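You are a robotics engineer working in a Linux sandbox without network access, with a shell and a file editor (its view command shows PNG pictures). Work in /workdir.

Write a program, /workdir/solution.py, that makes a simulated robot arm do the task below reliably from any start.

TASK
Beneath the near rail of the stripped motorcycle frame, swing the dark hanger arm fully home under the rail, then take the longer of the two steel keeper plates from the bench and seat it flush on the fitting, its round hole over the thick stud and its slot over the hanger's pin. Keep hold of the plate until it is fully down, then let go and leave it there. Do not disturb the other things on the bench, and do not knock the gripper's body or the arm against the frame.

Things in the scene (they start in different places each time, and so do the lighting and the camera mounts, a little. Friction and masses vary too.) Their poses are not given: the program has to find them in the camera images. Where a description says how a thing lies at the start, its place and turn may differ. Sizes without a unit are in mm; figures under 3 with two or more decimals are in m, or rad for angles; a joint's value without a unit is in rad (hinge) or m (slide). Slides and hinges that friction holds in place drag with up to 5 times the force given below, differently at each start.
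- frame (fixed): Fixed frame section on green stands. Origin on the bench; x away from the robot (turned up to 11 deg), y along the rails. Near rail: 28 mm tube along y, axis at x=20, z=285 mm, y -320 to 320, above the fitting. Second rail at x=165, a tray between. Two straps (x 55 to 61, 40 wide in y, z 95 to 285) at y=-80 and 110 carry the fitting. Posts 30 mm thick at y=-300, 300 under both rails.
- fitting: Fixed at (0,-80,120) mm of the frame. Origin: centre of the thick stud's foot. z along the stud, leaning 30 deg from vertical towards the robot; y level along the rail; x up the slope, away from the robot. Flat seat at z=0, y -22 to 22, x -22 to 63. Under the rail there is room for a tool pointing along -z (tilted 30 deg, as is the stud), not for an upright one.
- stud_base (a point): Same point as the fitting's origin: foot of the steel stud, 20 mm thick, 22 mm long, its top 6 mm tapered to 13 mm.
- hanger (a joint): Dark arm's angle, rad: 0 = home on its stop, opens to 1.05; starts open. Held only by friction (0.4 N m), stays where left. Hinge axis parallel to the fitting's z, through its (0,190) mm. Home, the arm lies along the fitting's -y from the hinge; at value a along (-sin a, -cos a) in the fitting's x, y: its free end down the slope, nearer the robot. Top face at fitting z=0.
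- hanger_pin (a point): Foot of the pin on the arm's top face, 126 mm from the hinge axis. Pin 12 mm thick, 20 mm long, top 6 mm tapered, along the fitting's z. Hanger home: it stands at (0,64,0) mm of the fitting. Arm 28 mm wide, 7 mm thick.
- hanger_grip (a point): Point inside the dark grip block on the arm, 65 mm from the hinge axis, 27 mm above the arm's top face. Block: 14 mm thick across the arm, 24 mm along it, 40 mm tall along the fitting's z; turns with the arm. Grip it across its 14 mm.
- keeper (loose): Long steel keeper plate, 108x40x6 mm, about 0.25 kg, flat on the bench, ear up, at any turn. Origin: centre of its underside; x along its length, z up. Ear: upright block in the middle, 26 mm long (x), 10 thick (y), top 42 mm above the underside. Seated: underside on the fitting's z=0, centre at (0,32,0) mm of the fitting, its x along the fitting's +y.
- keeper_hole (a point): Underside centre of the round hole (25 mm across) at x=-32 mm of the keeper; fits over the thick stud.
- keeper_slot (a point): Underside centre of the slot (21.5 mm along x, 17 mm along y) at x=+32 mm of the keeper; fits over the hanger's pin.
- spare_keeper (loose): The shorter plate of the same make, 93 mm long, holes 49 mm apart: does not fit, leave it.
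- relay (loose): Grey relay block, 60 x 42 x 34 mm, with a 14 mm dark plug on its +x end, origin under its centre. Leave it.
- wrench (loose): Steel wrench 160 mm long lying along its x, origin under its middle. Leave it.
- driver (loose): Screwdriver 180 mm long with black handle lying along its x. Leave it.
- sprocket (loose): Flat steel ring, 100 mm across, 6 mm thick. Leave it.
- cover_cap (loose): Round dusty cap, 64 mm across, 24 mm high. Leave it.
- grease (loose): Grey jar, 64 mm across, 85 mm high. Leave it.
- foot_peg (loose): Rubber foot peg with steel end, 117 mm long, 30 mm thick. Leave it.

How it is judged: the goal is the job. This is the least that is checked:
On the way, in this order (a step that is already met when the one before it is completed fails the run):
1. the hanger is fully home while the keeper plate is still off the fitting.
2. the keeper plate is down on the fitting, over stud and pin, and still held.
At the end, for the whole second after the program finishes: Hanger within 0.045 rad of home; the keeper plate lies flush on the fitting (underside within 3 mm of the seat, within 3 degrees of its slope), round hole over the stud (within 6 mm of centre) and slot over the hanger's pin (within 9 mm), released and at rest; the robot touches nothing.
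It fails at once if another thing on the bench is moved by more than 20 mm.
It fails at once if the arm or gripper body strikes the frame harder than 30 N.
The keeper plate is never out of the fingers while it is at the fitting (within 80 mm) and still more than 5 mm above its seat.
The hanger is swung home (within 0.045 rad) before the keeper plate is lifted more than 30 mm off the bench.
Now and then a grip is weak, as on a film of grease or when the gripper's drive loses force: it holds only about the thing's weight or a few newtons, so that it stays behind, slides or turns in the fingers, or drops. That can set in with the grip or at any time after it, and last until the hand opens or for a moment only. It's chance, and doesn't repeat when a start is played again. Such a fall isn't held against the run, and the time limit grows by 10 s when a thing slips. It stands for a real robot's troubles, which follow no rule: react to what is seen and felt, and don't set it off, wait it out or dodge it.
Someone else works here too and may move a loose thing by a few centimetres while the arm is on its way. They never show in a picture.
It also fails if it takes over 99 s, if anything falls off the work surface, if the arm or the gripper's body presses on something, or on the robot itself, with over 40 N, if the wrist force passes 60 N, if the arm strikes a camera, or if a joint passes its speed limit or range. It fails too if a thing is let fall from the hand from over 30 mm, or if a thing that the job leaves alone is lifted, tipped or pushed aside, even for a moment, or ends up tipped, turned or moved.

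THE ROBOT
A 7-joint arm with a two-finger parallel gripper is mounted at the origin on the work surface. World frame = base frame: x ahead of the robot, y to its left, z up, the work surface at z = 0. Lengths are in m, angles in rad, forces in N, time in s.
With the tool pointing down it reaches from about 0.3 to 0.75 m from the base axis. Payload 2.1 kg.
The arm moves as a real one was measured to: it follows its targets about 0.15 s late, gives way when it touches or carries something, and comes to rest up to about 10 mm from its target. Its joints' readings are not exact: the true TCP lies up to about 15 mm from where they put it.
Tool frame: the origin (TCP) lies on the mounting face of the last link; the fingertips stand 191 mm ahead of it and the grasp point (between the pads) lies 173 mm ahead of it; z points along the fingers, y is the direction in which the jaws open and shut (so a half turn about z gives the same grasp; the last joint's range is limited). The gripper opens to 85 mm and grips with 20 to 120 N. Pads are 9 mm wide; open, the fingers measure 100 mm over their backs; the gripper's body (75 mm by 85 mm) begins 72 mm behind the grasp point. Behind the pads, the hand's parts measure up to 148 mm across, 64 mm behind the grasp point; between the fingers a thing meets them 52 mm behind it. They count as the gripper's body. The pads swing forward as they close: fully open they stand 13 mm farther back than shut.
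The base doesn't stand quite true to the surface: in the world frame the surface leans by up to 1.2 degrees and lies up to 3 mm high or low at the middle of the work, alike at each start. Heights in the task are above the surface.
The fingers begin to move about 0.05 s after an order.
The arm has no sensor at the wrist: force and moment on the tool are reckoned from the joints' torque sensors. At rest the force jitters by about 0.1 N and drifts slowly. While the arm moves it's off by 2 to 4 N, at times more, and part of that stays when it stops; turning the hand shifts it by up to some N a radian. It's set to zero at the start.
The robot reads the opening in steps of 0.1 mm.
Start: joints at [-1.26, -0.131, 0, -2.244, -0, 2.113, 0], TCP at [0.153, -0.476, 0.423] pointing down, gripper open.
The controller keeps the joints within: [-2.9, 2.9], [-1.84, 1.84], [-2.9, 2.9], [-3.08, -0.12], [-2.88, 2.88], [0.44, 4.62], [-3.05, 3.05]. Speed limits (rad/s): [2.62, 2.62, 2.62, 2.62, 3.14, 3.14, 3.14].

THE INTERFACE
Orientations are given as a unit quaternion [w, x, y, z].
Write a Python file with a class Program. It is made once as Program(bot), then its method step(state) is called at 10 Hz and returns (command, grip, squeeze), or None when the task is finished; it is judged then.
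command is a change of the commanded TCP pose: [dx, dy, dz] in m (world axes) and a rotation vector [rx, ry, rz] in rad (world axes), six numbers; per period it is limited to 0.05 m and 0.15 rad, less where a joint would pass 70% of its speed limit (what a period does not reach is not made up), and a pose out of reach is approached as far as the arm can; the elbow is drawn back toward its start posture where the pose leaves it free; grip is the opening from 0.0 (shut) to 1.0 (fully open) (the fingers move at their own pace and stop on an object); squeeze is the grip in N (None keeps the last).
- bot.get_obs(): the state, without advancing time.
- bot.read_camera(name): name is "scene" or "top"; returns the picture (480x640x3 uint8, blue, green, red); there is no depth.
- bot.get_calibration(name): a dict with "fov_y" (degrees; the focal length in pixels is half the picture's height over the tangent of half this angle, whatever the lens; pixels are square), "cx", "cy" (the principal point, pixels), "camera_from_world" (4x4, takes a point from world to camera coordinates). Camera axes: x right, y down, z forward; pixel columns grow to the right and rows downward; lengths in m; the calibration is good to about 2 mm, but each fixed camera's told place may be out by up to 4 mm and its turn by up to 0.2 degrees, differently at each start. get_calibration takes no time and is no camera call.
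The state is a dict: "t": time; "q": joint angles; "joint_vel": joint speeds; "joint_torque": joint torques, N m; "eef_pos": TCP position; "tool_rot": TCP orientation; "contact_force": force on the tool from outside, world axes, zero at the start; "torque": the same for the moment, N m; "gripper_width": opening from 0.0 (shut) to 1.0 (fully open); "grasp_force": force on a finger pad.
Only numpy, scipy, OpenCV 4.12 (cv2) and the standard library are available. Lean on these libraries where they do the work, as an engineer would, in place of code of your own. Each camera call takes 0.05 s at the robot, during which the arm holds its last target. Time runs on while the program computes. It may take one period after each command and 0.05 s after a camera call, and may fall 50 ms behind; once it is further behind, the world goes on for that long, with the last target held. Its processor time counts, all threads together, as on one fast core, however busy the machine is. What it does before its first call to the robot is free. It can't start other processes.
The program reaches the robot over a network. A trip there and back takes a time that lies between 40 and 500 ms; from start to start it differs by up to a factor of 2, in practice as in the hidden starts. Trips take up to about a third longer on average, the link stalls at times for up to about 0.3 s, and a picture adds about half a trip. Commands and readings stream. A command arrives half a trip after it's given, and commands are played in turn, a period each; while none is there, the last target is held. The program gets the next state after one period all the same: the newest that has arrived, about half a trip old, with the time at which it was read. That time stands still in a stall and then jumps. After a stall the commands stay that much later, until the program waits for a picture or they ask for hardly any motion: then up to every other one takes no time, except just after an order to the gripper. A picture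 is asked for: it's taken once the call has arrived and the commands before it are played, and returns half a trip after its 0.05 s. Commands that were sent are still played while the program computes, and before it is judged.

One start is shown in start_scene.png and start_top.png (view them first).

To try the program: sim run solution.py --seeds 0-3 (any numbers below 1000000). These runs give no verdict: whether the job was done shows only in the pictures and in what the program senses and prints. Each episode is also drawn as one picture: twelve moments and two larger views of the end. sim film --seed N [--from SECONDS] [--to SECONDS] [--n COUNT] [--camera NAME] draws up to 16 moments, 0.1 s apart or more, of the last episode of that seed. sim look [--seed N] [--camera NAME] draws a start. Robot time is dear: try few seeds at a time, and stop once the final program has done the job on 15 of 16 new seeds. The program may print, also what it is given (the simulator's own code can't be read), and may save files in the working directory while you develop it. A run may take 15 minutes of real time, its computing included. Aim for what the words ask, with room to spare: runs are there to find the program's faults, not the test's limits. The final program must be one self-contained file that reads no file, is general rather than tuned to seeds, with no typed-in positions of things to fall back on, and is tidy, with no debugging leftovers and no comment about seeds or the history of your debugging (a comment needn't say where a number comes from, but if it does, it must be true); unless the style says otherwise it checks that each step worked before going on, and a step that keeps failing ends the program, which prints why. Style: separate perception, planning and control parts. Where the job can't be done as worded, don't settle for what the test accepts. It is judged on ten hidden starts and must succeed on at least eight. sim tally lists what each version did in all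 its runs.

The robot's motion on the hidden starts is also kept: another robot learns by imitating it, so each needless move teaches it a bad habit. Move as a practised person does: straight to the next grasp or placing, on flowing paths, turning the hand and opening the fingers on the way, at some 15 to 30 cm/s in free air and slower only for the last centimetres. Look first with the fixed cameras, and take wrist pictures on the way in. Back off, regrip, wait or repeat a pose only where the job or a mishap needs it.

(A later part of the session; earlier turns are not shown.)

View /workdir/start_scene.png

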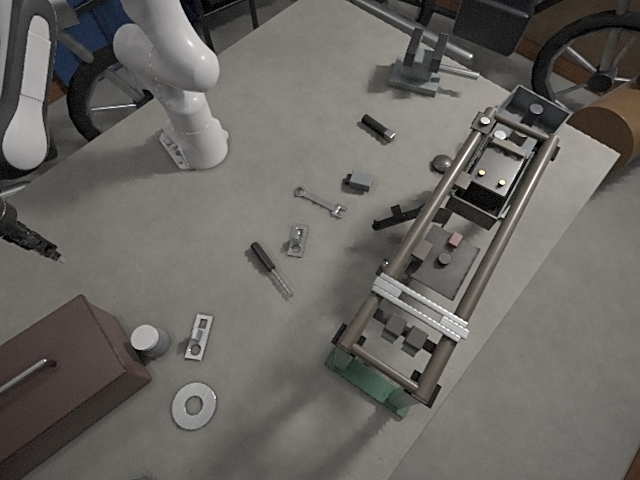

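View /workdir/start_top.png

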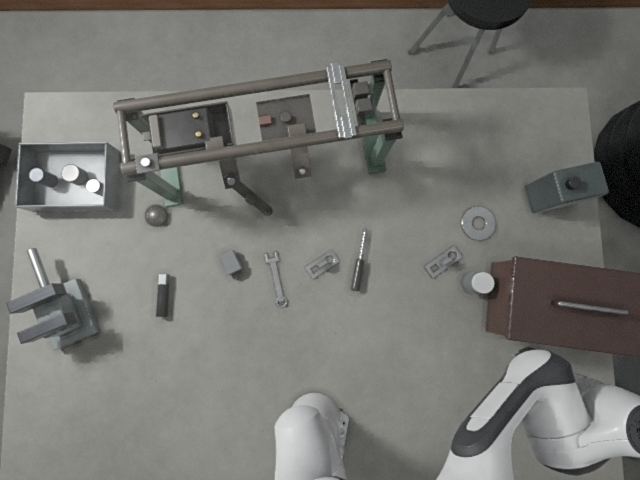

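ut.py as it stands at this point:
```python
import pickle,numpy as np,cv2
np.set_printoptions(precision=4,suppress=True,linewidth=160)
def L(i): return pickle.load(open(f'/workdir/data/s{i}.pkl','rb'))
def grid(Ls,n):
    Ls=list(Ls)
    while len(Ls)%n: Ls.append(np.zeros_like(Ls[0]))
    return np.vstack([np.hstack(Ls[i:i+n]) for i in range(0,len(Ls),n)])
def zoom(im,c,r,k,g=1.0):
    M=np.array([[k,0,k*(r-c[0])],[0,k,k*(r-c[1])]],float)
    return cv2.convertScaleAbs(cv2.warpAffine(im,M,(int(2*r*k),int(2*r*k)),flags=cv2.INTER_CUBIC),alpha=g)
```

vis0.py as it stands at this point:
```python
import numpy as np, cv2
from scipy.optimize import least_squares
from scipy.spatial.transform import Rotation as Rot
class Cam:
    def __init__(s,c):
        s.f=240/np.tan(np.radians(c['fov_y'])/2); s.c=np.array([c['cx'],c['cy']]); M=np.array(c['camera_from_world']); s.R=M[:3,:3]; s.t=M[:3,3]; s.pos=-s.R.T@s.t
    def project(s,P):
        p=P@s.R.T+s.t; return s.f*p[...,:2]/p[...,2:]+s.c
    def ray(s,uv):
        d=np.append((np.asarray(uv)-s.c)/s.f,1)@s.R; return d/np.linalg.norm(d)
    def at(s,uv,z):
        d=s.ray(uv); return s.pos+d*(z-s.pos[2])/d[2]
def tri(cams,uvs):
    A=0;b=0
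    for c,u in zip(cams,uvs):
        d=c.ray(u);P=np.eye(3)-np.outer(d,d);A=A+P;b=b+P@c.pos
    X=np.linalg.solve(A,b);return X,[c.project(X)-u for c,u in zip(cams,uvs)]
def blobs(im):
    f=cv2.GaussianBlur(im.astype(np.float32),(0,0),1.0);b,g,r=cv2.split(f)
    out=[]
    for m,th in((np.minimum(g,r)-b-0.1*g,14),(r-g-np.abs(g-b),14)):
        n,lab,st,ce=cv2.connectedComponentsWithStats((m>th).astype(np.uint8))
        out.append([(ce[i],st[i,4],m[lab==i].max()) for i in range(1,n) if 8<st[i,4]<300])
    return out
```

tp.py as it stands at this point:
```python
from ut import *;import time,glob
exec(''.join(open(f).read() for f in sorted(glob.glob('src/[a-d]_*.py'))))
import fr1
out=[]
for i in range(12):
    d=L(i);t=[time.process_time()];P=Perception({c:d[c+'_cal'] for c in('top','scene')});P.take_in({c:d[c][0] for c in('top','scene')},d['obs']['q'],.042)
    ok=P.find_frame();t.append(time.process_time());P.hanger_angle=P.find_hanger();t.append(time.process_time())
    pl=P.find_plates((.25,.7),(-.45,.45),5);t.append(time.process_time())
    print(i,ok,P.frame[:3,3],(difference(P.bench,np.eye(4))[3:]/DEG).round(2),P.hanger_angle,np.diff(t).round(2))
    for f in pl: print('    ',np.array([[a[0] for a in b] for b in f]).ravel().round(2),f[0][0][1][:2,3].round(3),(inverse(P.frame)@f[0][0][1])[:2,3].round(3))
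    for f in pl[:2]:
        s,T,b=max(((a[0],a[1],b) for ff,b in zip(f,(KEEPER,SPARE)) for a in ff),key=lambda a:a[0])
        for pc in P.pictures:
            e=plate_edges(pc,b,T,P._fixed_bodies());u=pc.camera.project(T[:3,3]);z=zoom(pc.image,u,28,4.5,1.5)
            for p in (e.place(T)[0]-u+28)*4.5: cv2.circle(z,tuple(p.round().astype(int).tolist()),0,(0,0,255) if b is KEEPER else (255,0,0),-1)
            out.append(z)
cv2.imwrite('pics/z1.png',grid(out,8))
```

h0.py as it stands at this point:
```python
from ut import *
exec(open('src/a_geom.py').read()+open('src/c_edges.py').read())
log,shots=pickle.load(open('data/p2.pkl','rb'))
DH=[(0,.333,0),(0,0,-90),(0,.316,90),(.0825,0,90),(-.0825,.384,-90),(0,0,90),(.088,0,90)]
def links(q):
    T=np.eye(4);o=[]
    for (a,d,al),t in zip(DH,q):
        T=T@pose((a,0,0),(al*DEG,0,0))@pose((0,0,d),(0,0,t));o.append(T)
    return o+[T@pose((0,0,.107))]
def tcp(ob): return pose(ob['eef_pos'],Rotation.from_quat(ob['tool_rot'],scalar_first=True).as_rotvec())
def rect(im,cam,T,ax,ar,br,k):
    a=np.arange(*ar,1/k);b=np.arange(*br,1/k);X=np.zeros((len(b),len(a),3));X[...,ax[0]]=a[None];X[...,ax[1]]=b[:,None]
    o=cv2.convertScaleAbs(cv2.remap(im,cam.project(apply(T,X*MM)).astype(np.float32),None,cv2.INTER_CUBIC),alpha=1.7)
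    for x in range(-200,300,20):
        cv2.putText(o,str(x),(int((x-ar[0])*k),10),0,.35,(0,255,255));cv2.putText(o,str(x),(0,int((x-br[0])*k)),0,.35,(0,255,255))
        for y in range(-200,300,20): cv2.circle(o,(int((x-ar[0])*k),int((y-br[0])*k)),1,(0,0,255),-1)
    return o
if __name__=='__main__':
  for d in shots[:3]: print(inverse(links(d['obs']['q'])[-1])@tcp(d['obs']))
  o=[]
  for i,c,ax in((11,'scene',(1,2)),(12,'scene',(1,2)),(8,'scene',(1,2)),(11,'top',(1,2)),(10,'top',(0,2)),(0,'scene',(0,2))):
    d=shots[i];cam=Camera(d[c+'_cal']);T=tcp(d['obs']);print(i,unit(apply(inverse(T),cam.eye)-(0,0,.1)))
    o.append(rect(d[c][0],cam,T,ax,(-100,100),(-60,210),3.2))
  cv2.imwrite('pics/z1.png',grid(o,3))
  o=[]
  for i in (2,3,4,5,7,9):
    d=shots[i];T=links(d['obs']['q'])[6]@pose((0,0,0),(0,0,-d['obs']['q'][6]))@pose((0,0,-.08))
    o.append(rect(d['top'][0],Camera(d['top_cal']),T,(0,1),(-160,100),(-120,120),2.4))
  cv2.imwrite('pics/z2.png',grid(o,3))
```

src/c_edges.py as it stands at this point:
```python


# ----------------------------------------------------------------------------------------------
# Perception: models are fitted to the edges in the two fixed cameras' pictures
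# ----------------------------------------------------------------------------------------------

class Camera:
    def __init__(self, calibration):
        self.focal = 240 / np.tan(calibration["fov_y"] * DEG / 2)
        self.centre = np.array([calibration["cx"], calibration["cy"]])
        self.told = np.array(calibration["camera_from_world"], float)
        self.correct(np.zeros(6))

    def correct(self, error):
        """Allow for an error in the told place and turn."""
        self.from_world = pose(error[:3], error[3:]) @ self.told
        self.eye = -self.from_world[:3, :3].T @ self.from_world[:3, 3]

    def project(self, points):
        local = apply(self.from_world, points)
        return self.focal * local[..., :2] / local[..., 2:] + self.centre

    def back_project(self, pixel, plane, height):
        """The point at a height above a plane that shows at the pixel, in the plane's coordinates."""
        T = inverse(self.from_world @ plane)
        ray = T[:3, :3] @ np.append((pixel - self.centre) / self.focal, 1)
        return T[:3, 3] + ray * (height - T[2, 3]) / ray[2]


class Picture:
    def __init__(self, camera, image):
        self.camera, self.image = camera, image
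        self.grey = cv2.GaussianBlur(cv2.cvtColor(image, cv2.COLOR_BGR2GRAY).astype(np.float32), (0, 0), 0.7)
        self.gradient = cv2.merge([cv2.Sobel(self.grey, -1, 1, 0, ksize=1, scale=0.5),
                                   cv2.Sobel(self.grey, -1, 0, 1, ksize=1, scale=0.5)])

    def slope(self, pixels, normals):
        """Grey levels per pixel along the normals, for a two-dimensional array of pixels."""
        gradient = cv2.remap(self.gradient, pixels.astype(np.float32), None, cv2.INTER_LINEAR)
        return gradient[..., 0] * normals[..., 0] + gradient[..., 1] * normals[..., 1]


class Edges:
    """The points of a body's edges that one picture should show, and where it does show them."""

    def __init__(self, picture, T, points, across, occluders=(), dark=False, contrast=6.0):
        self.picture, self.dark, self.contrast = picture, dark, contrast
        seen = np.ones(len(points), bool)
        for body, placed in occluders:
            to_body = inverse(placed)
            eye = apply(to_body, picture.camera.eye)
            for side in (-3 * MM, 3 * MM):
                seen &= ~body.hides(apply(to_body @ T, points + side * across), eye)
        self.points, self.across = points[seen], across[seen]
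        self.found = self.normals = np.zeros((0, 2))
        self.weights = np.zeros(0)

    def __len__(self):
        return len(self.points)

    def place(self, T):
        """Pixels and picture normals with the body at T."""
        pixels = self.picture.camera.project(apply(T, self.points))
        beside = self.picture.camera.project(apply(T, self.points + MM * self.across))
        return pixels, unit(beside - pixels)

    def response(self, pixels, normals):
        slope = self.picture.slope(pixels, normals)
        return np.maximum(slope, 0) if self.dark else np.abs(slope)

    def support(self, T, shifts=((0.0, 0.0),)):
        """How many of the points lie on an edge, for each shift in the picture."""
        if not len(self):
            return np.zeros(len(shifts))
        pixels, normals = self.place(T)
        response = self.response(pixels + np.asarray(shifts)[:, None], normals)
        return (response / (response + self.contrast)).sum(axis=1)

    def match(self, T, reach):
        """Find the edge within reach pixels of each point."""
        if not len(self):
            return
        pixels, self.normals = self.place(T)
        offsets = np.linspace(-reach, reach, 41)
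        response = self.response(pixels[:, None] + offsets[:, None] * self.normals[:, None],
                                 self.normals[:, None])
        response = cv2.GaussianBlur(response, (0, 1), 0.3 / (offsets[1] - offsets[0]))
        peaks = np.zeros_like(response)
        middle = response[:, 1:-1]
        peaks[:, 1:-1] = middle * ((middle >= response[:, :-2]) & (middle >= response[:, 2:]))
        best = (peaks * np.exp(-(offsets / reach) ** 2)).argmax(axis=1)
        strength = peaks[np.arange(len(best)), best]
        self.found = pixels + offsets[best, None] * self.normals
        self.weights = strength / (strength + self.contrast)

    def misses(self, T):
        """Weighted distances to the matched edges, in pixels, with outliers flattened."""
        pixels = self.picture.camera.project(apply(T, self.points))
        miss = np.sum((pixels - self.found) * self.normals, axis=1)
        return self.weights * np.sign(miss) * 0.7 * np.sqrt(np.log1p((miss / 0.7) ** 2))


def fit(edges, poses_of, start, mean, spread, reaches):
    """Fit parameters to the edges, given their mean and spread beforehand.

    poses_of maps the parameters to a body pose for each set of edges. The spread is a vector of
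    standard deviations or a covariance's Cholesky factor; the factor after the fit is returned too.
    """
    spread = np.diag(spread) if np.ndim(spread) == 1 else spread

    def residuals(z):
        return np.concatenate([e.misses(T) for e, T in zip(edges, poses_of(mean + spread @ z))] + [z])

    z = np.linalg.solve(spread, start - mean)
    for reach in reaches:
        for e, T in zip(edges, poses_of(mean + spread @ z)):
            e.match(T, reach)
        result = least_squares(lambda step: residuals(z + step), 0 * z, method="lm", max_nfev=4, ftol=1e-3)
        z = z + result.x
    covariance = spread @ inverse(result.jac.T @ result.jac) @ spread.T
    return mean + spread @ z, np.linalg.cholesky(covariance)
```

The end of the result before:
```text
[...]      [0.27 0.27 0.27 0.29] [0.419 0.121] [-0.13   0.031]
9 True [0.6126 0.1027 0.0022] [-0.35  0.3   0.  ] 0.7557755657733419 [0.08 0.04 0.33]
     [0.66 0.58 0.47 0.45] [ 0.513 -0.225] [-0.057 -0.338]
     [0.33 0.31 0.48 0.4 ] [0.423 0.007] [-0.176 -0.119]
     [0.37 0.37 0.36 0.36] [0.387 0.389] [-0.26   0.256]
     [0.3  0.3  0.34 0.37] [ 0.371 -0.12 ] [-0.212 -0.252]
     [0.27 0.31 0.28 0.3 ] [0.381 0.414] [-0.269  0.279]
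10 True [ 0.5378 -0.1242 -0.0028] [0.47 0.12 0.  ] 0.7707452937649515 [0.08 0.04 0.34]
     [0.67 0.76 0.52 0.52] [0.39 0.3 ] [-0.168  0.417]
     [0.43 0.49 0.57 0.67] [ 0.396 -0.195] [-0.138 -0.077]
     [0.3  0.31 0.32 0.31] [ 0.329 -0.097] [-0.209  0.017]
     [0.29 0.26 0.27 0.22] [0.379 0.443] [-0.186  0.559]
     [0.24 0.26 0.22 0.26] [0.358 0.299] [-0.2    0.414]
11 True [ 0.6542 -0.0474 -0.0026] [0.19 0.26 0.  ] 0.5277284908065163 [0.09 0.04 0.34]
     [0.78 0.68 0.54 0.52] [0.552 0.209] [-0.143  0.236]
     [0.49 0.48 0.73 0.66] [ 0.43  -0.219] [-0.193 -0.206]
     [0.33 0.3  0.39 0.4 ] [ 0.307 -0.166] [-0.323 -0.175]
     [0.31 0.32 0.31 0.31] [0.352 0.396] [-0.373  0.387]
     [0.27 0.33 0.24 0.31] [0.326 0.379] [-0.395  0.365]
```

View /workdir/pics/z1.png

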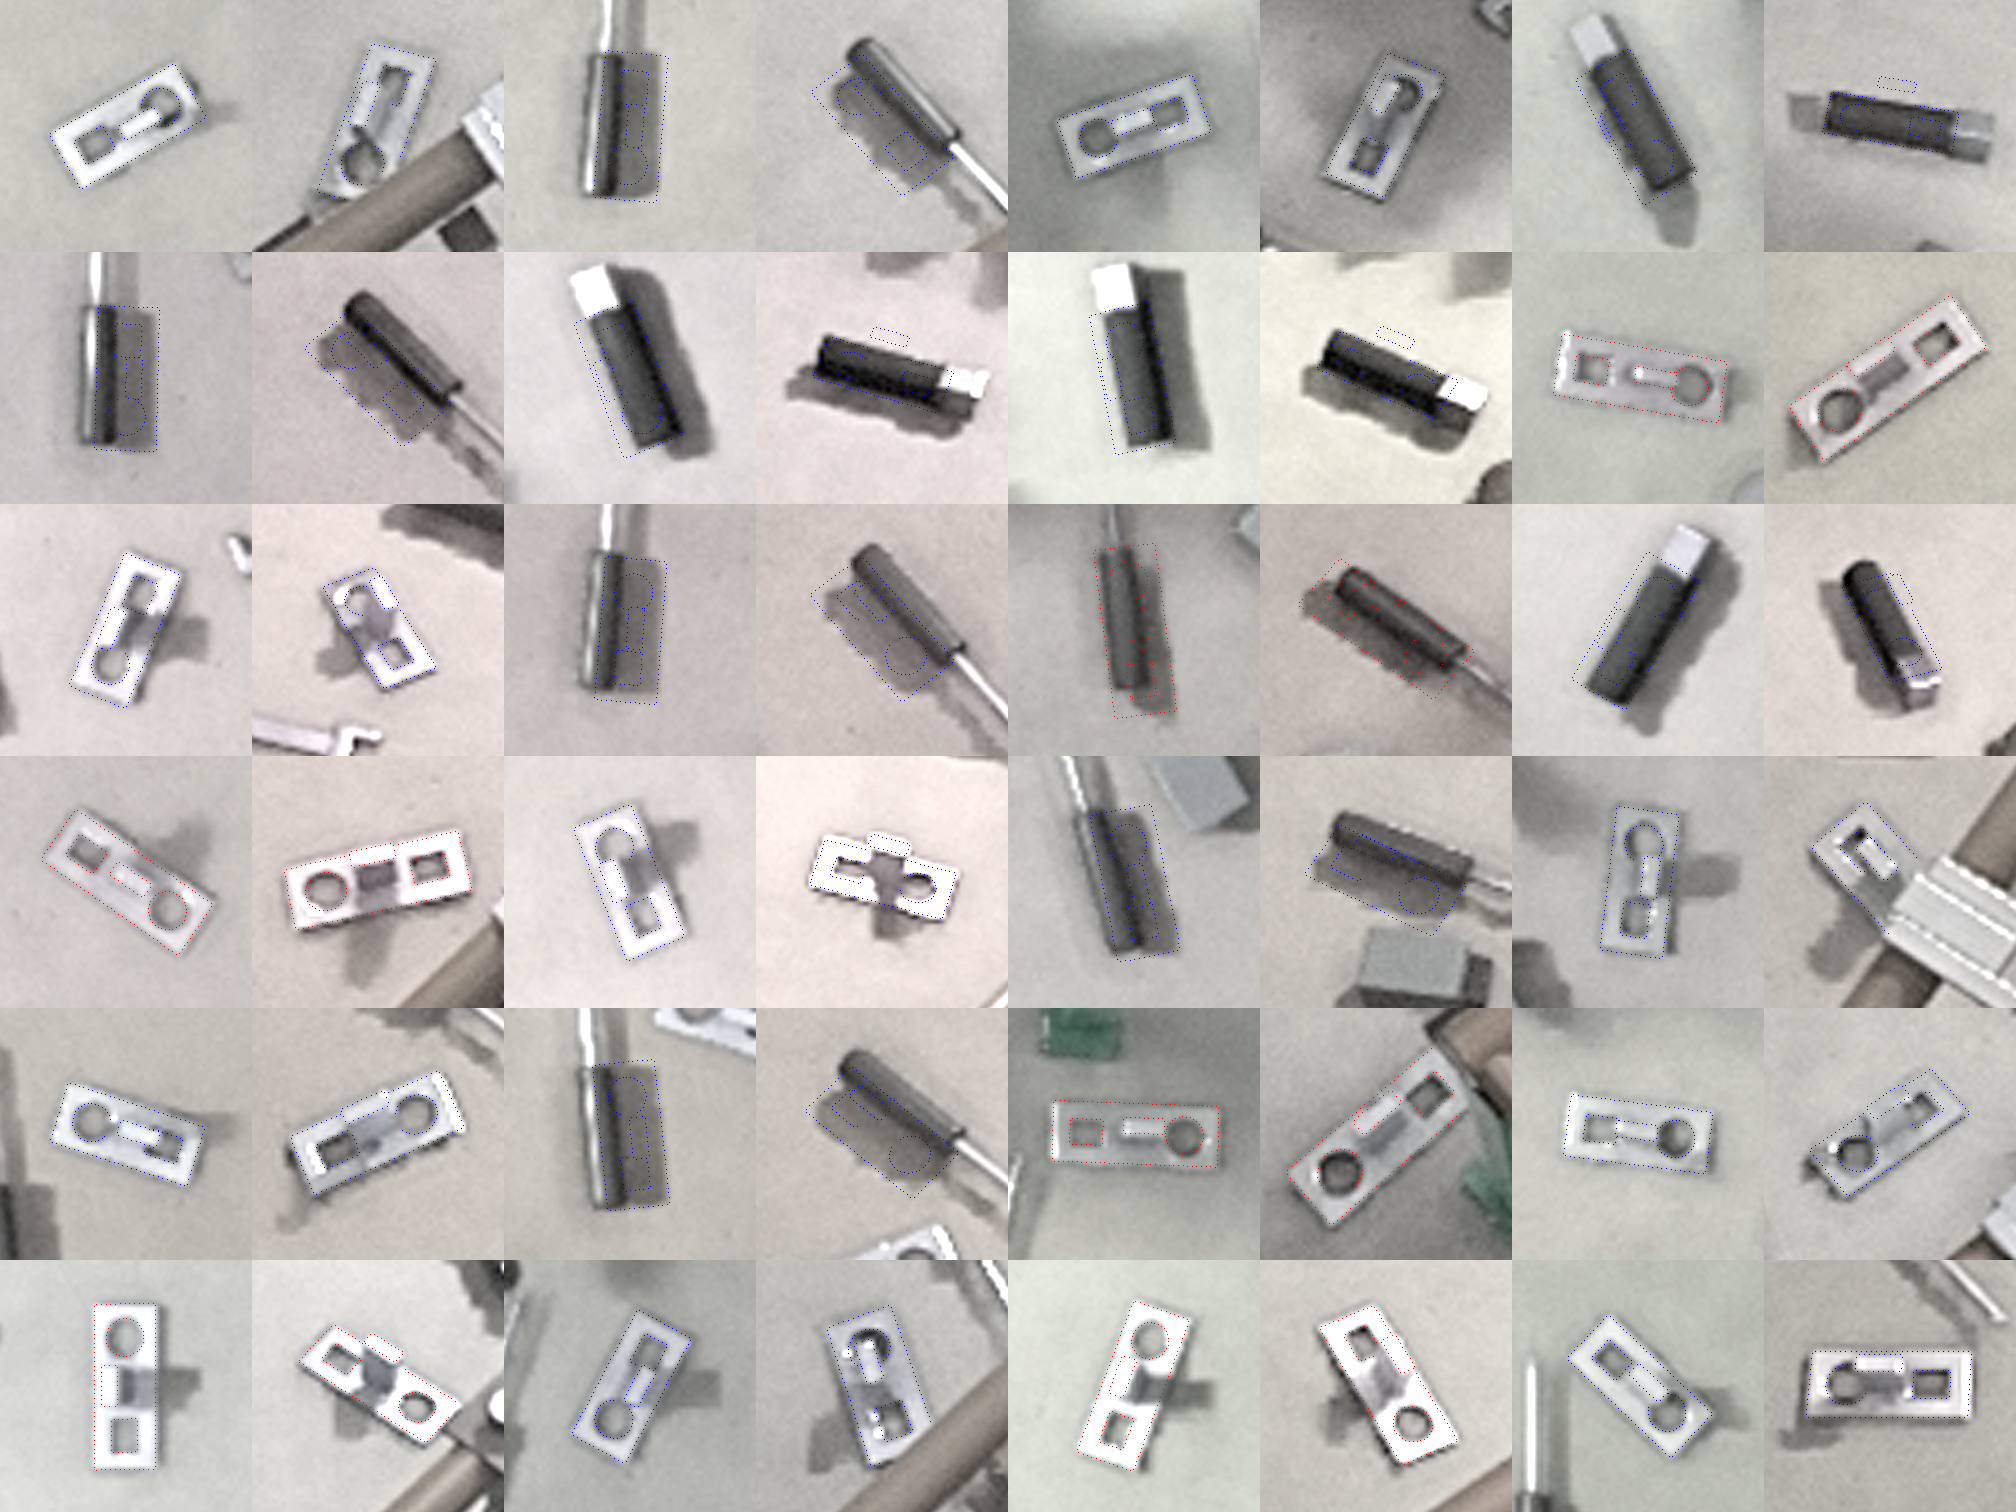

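```bash
cd /workdir; mkdir -p looks; for s in $(seq 100 139); do for c in top scene; do f=$(sim look --seed $s --camera $c | sed 's/picture: //'); mv $f looks/${s}_$c.png; done; done; ls looks | wc -l
python3 - <<'E'
from ut import *
cv2.imwrite('pics/z1.png',grid([cv2.imread(f'looks/{s}_top.png')[50:350,100:540] for s in range(100,130)],5))
E
```

View /workdir/pics/z1.png

```text
80
```

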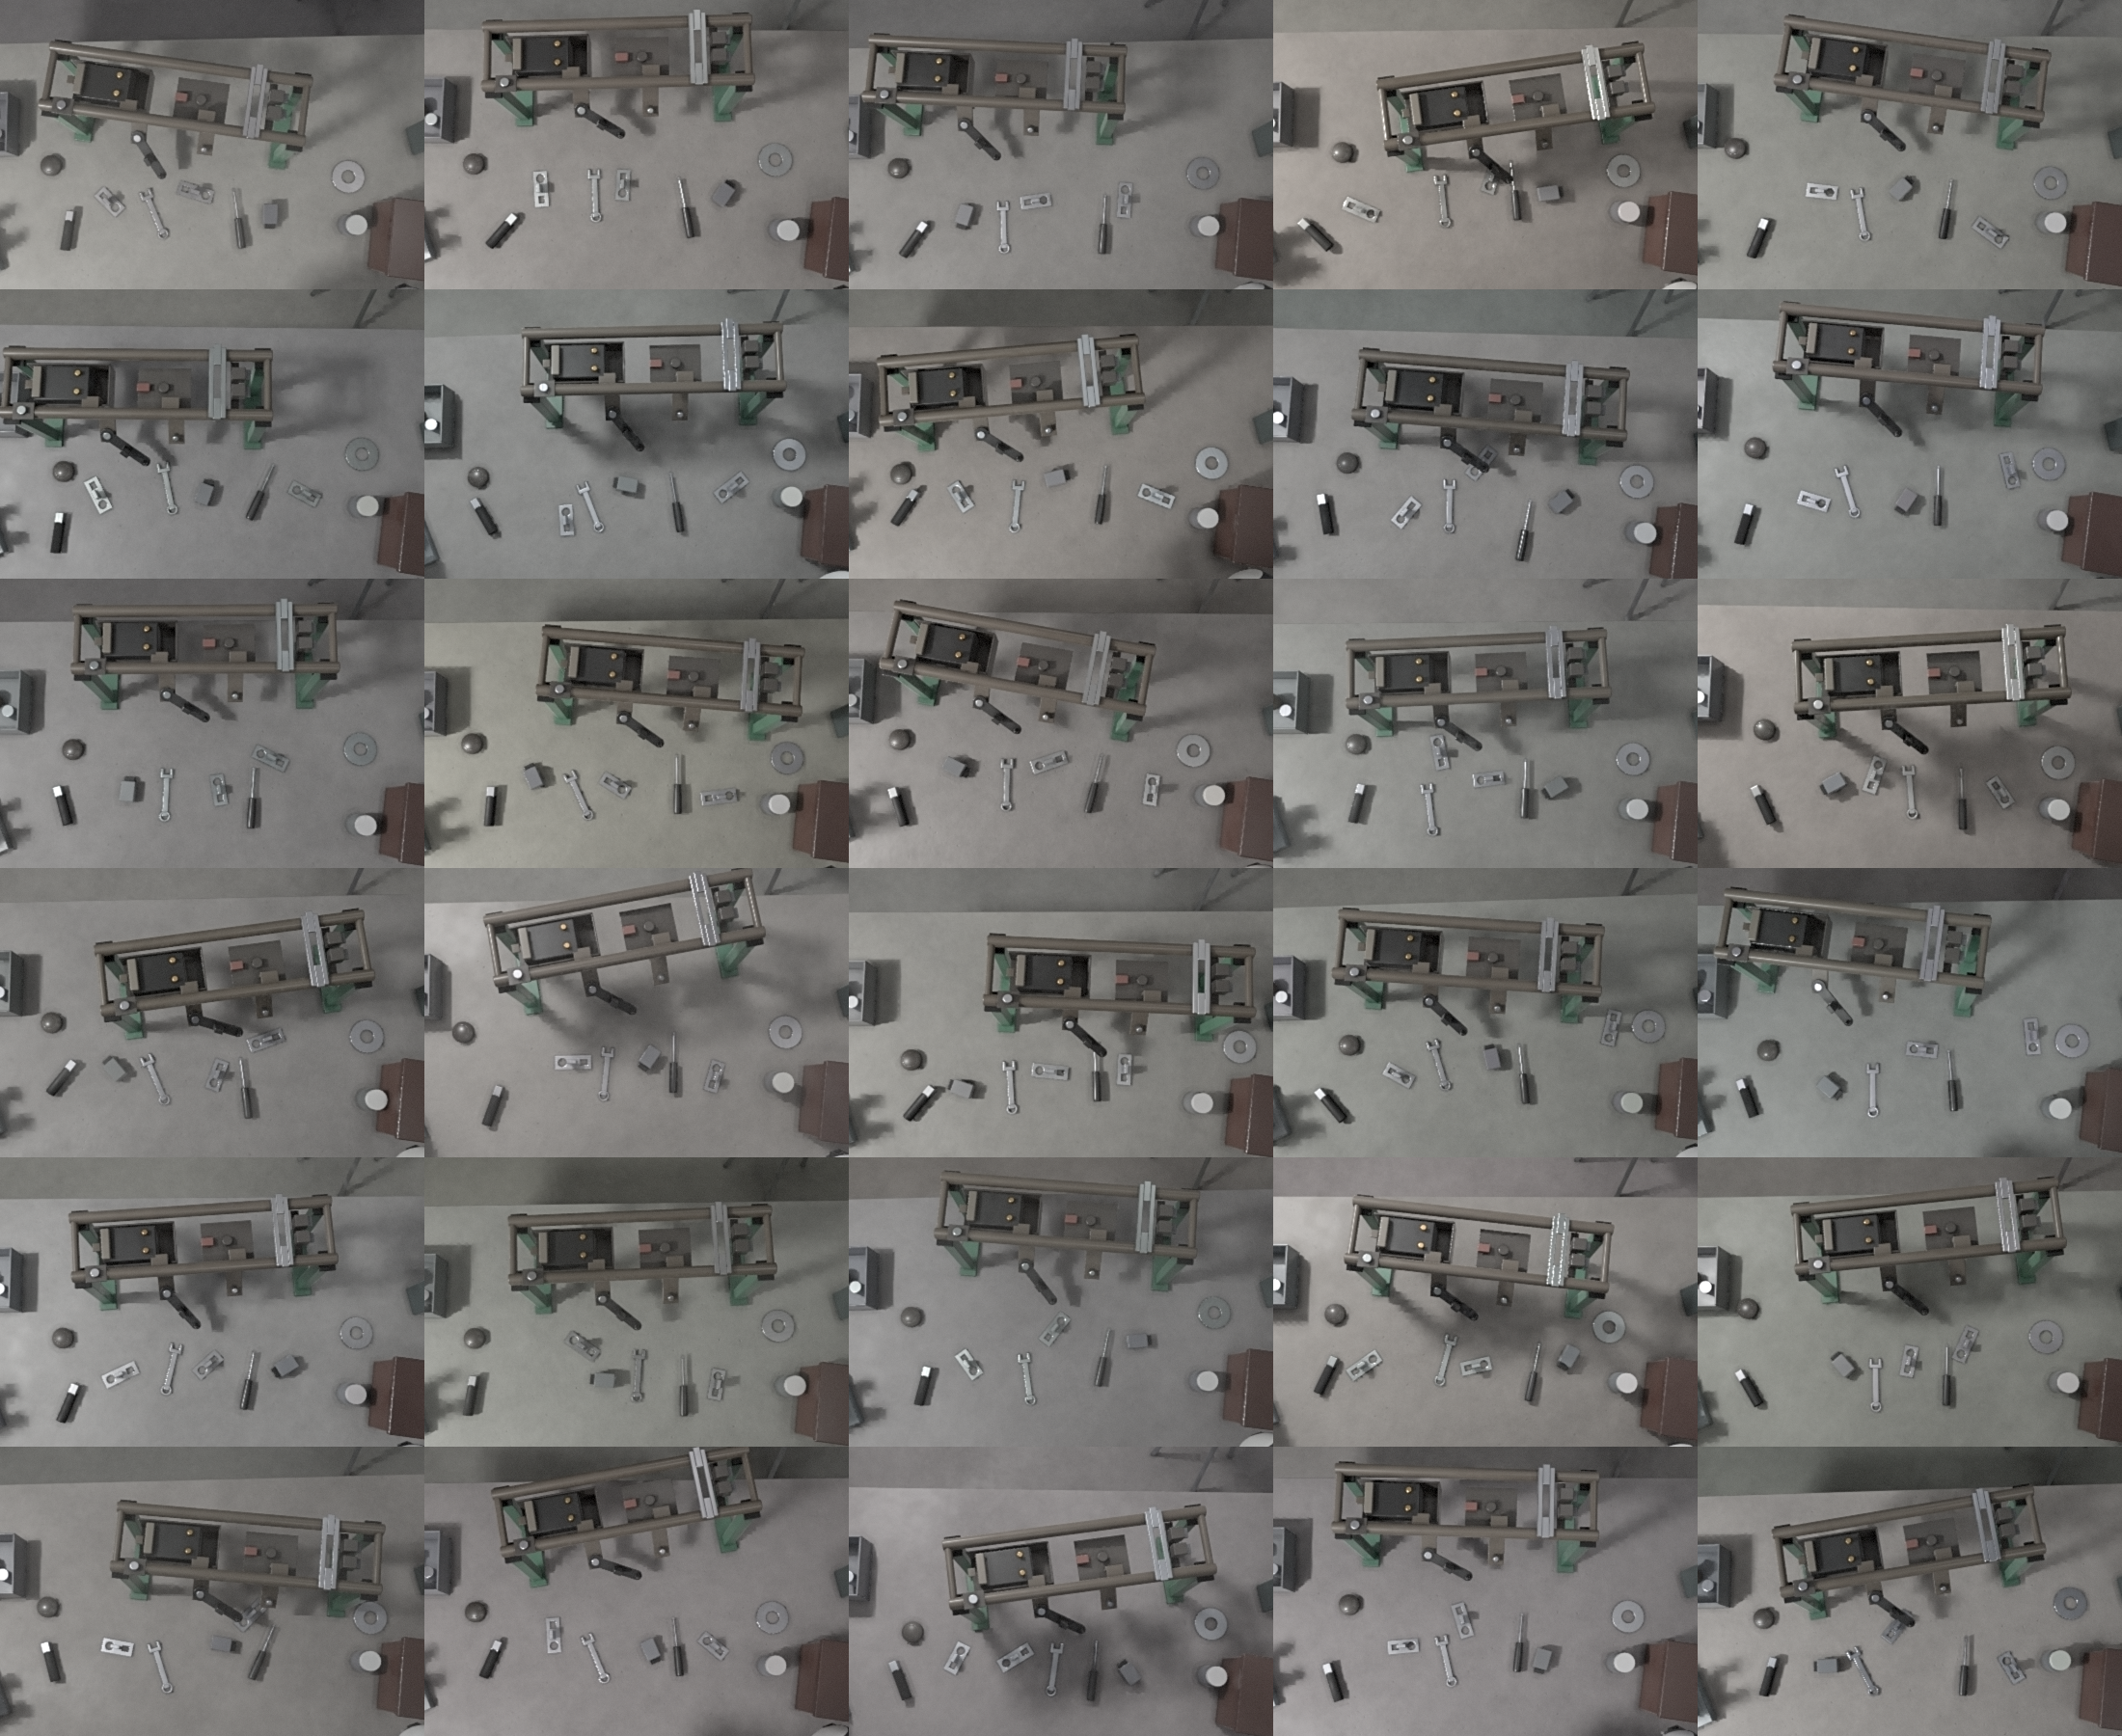

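```bash
cd /workdir; cat > mklooks.py <<'E'
from ut import *;import time,glob
exec(''.join(open(f).read() for f in sorted(glob.glob('src/[a-d]_*.py'))))
from vis0 import blobs
D=[L(i) for i in range(12)];nom={}
for c in('top','scene'):
    Ts=[inverse(d[c+'_cal']['camera_from_world']) for d in D];T=pose(np.mean([t[:3,3] for t in Ts],0),Rotation.from_matrix([t[:3,:3] for t in Ts]).mean().as_rotvec());nom[c]={**D[0][c+'_cal'],'camera_from_world':inverse(T)}
    print(np.std([difference(t,T) for t in Ts],0))
B=Body(FRAME_OUTLINE.solids+FRAME_STANDS.solids[:8]);S=pose((0,0,-.002),(.35*DEG,0,0))
for s in range(100,140):
    ims={c:cv2.imread(f'looks/{s}_{c}.png') for c in nom};cams=[Camera(nom[c]) for c in nom];pics=[Picture(k,ims[c]) for k,c in zip(cams,nom)]
    red=[max(blobs(ims[c])[1],key=lambda b:b[1])[0] for c in nom]
    blk=cams[0].back_project(red[0],S,.259);g=[]
    e=outline_edges(pics[0],FRAME_OUTLINE,pose(blk-RED_BLOCK))
    for yaw in np.arange(-14,14,.5)*DEG:
        x,y,_=blk-apply(planar(0,0,yaw),RED_BLOCK);g.append((e.support(S@planar(x,y,yaw),pixel_shifts(2)).max(),x,y,yaw))
    p=max(g)[1:];T=S@planar(*p);g=[];e=outline_edges(pics[1],FRAME_OUTLINE,T)
    for roll in np.arange(-5,5,.5)*DEG:
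      for dz in(-.03,-.015,0,.015,.03):
        err=np.array([0,0,dz,0,0,roll])
        for _ in range(3):
            cams[1].correct(err);du=(red[1]-cams[1].project(apply(T,RED_BLOCK)))/cams[1].focal;err[3]-=du[1];err[4]+=du[0]
        cams[1].correct(err);g.append((e.support(T,pixel_shifts(2)).max(),*err))
    x=np.r_[p,np.zeros(6),max(g)[1:]]
    def poses(x):
        cams[0].correct(x[3:9]);cams[1].correct(x[9:]);return [S@planar(*x[:3])]*2
    for k in range(3):
        T=poses(x)[0];ed=[outline_edges(pc,B,T,[(FRAME_FILLING,T)]) for pc in pics]
        x,_=fit(ed,poses,x,np.r_[p,np.zeros(12)],np.r_[.05,.05,.1,([.03]*3+[1.2*DEG]*3)*2],(5,4,3,2,1.5) if k<2 else(2,1.5))
    print(s,agreement(ed,poses(x)).round(2),x[:3])
    pickle.dump({'obs':D[0]['obs'],**{c:[ims[c]] for c in nom},**{c+'_cal':{**nom[c],'camera_from_world':k.from_world} for c,k in zip(nom,cams)}},open(f'data/s{s}.pkl','wb'))
E
OMP_NUM_THREADS=1 python3 mklooks.py | paste - - -
python3 - <<'E'
import re
s=open('src/c_edges.py').read()
a=s.index('class Picture');b=s.index('    def slope')
s=s[:a]+'''def edge_field(grey, floor):
    """Per pixel, how clearly a step or a thin line shows, as cosine and sine of twice its normal."""
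    dx, dy = (cv2.Sobel(grey, -1, *order, ksize=1, scale=0.5) for order in ((1, 0), (0, 1)))
    dxx, dyy = (cv2.Sobel(grey, -1, *order, ksize=1, scale=0.8) for order in ((2, 0), (0, 2)))
    dxy = cv2.Sobel(dx, -1, 0, 1, ksize=1, scale=0.4)
    xx, yy, xy = dx * dx + dxx * dxx + dxy * dxy, dy * dy + dyy * dyy + dxy * dxy, dx * dy + dxy * (dxx + dyy)
    total = xx + yy + floor ** 2
    return cv2.merge([(xx - yy) / total, 2 * xy / total])


def doubled(normals):
    x, y = normals[..., 0], normals[..., 1]
    return np.stack([x * x - y * y, 2 * x * y], -1)


'''+s[a:b].rstrip()+'\n        self.field = edge_field(self.grey, FLOOR)\n\n'+s[b:]
open('src/c_edges.py','w').write(s)
E
```

```text
[0.0134 0.01   0.0098 0.0143 0.0158 0.0185]	[0.0109 0.0117 0.0123 0.0117 0.0112 0.0335]	100 0.53 [ 0.59    0.068  -0.1681]
101 0.42 [0.6778 0.0393 0.002 ]	102 0.51 [ 0.6407  0.1442 -0.0538]	103 0.6 [ 0.5691 -0.1042  0.132 ]
104 0.56 [ 0.6389 -0.0188 -0.1482]		
Traceback (most recent call last):
  File "/workdir/mklooks.py", line 11, in <module>
    red=[max(blobs(ims[c])[1],key=lambda b:b[1])[0] for c in nom]
         ~~~^^^^^^^^^^^^^^^^^^^^^^^^^^^^^^^^^^^^
ValueError: max() iterable argument is empty
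```

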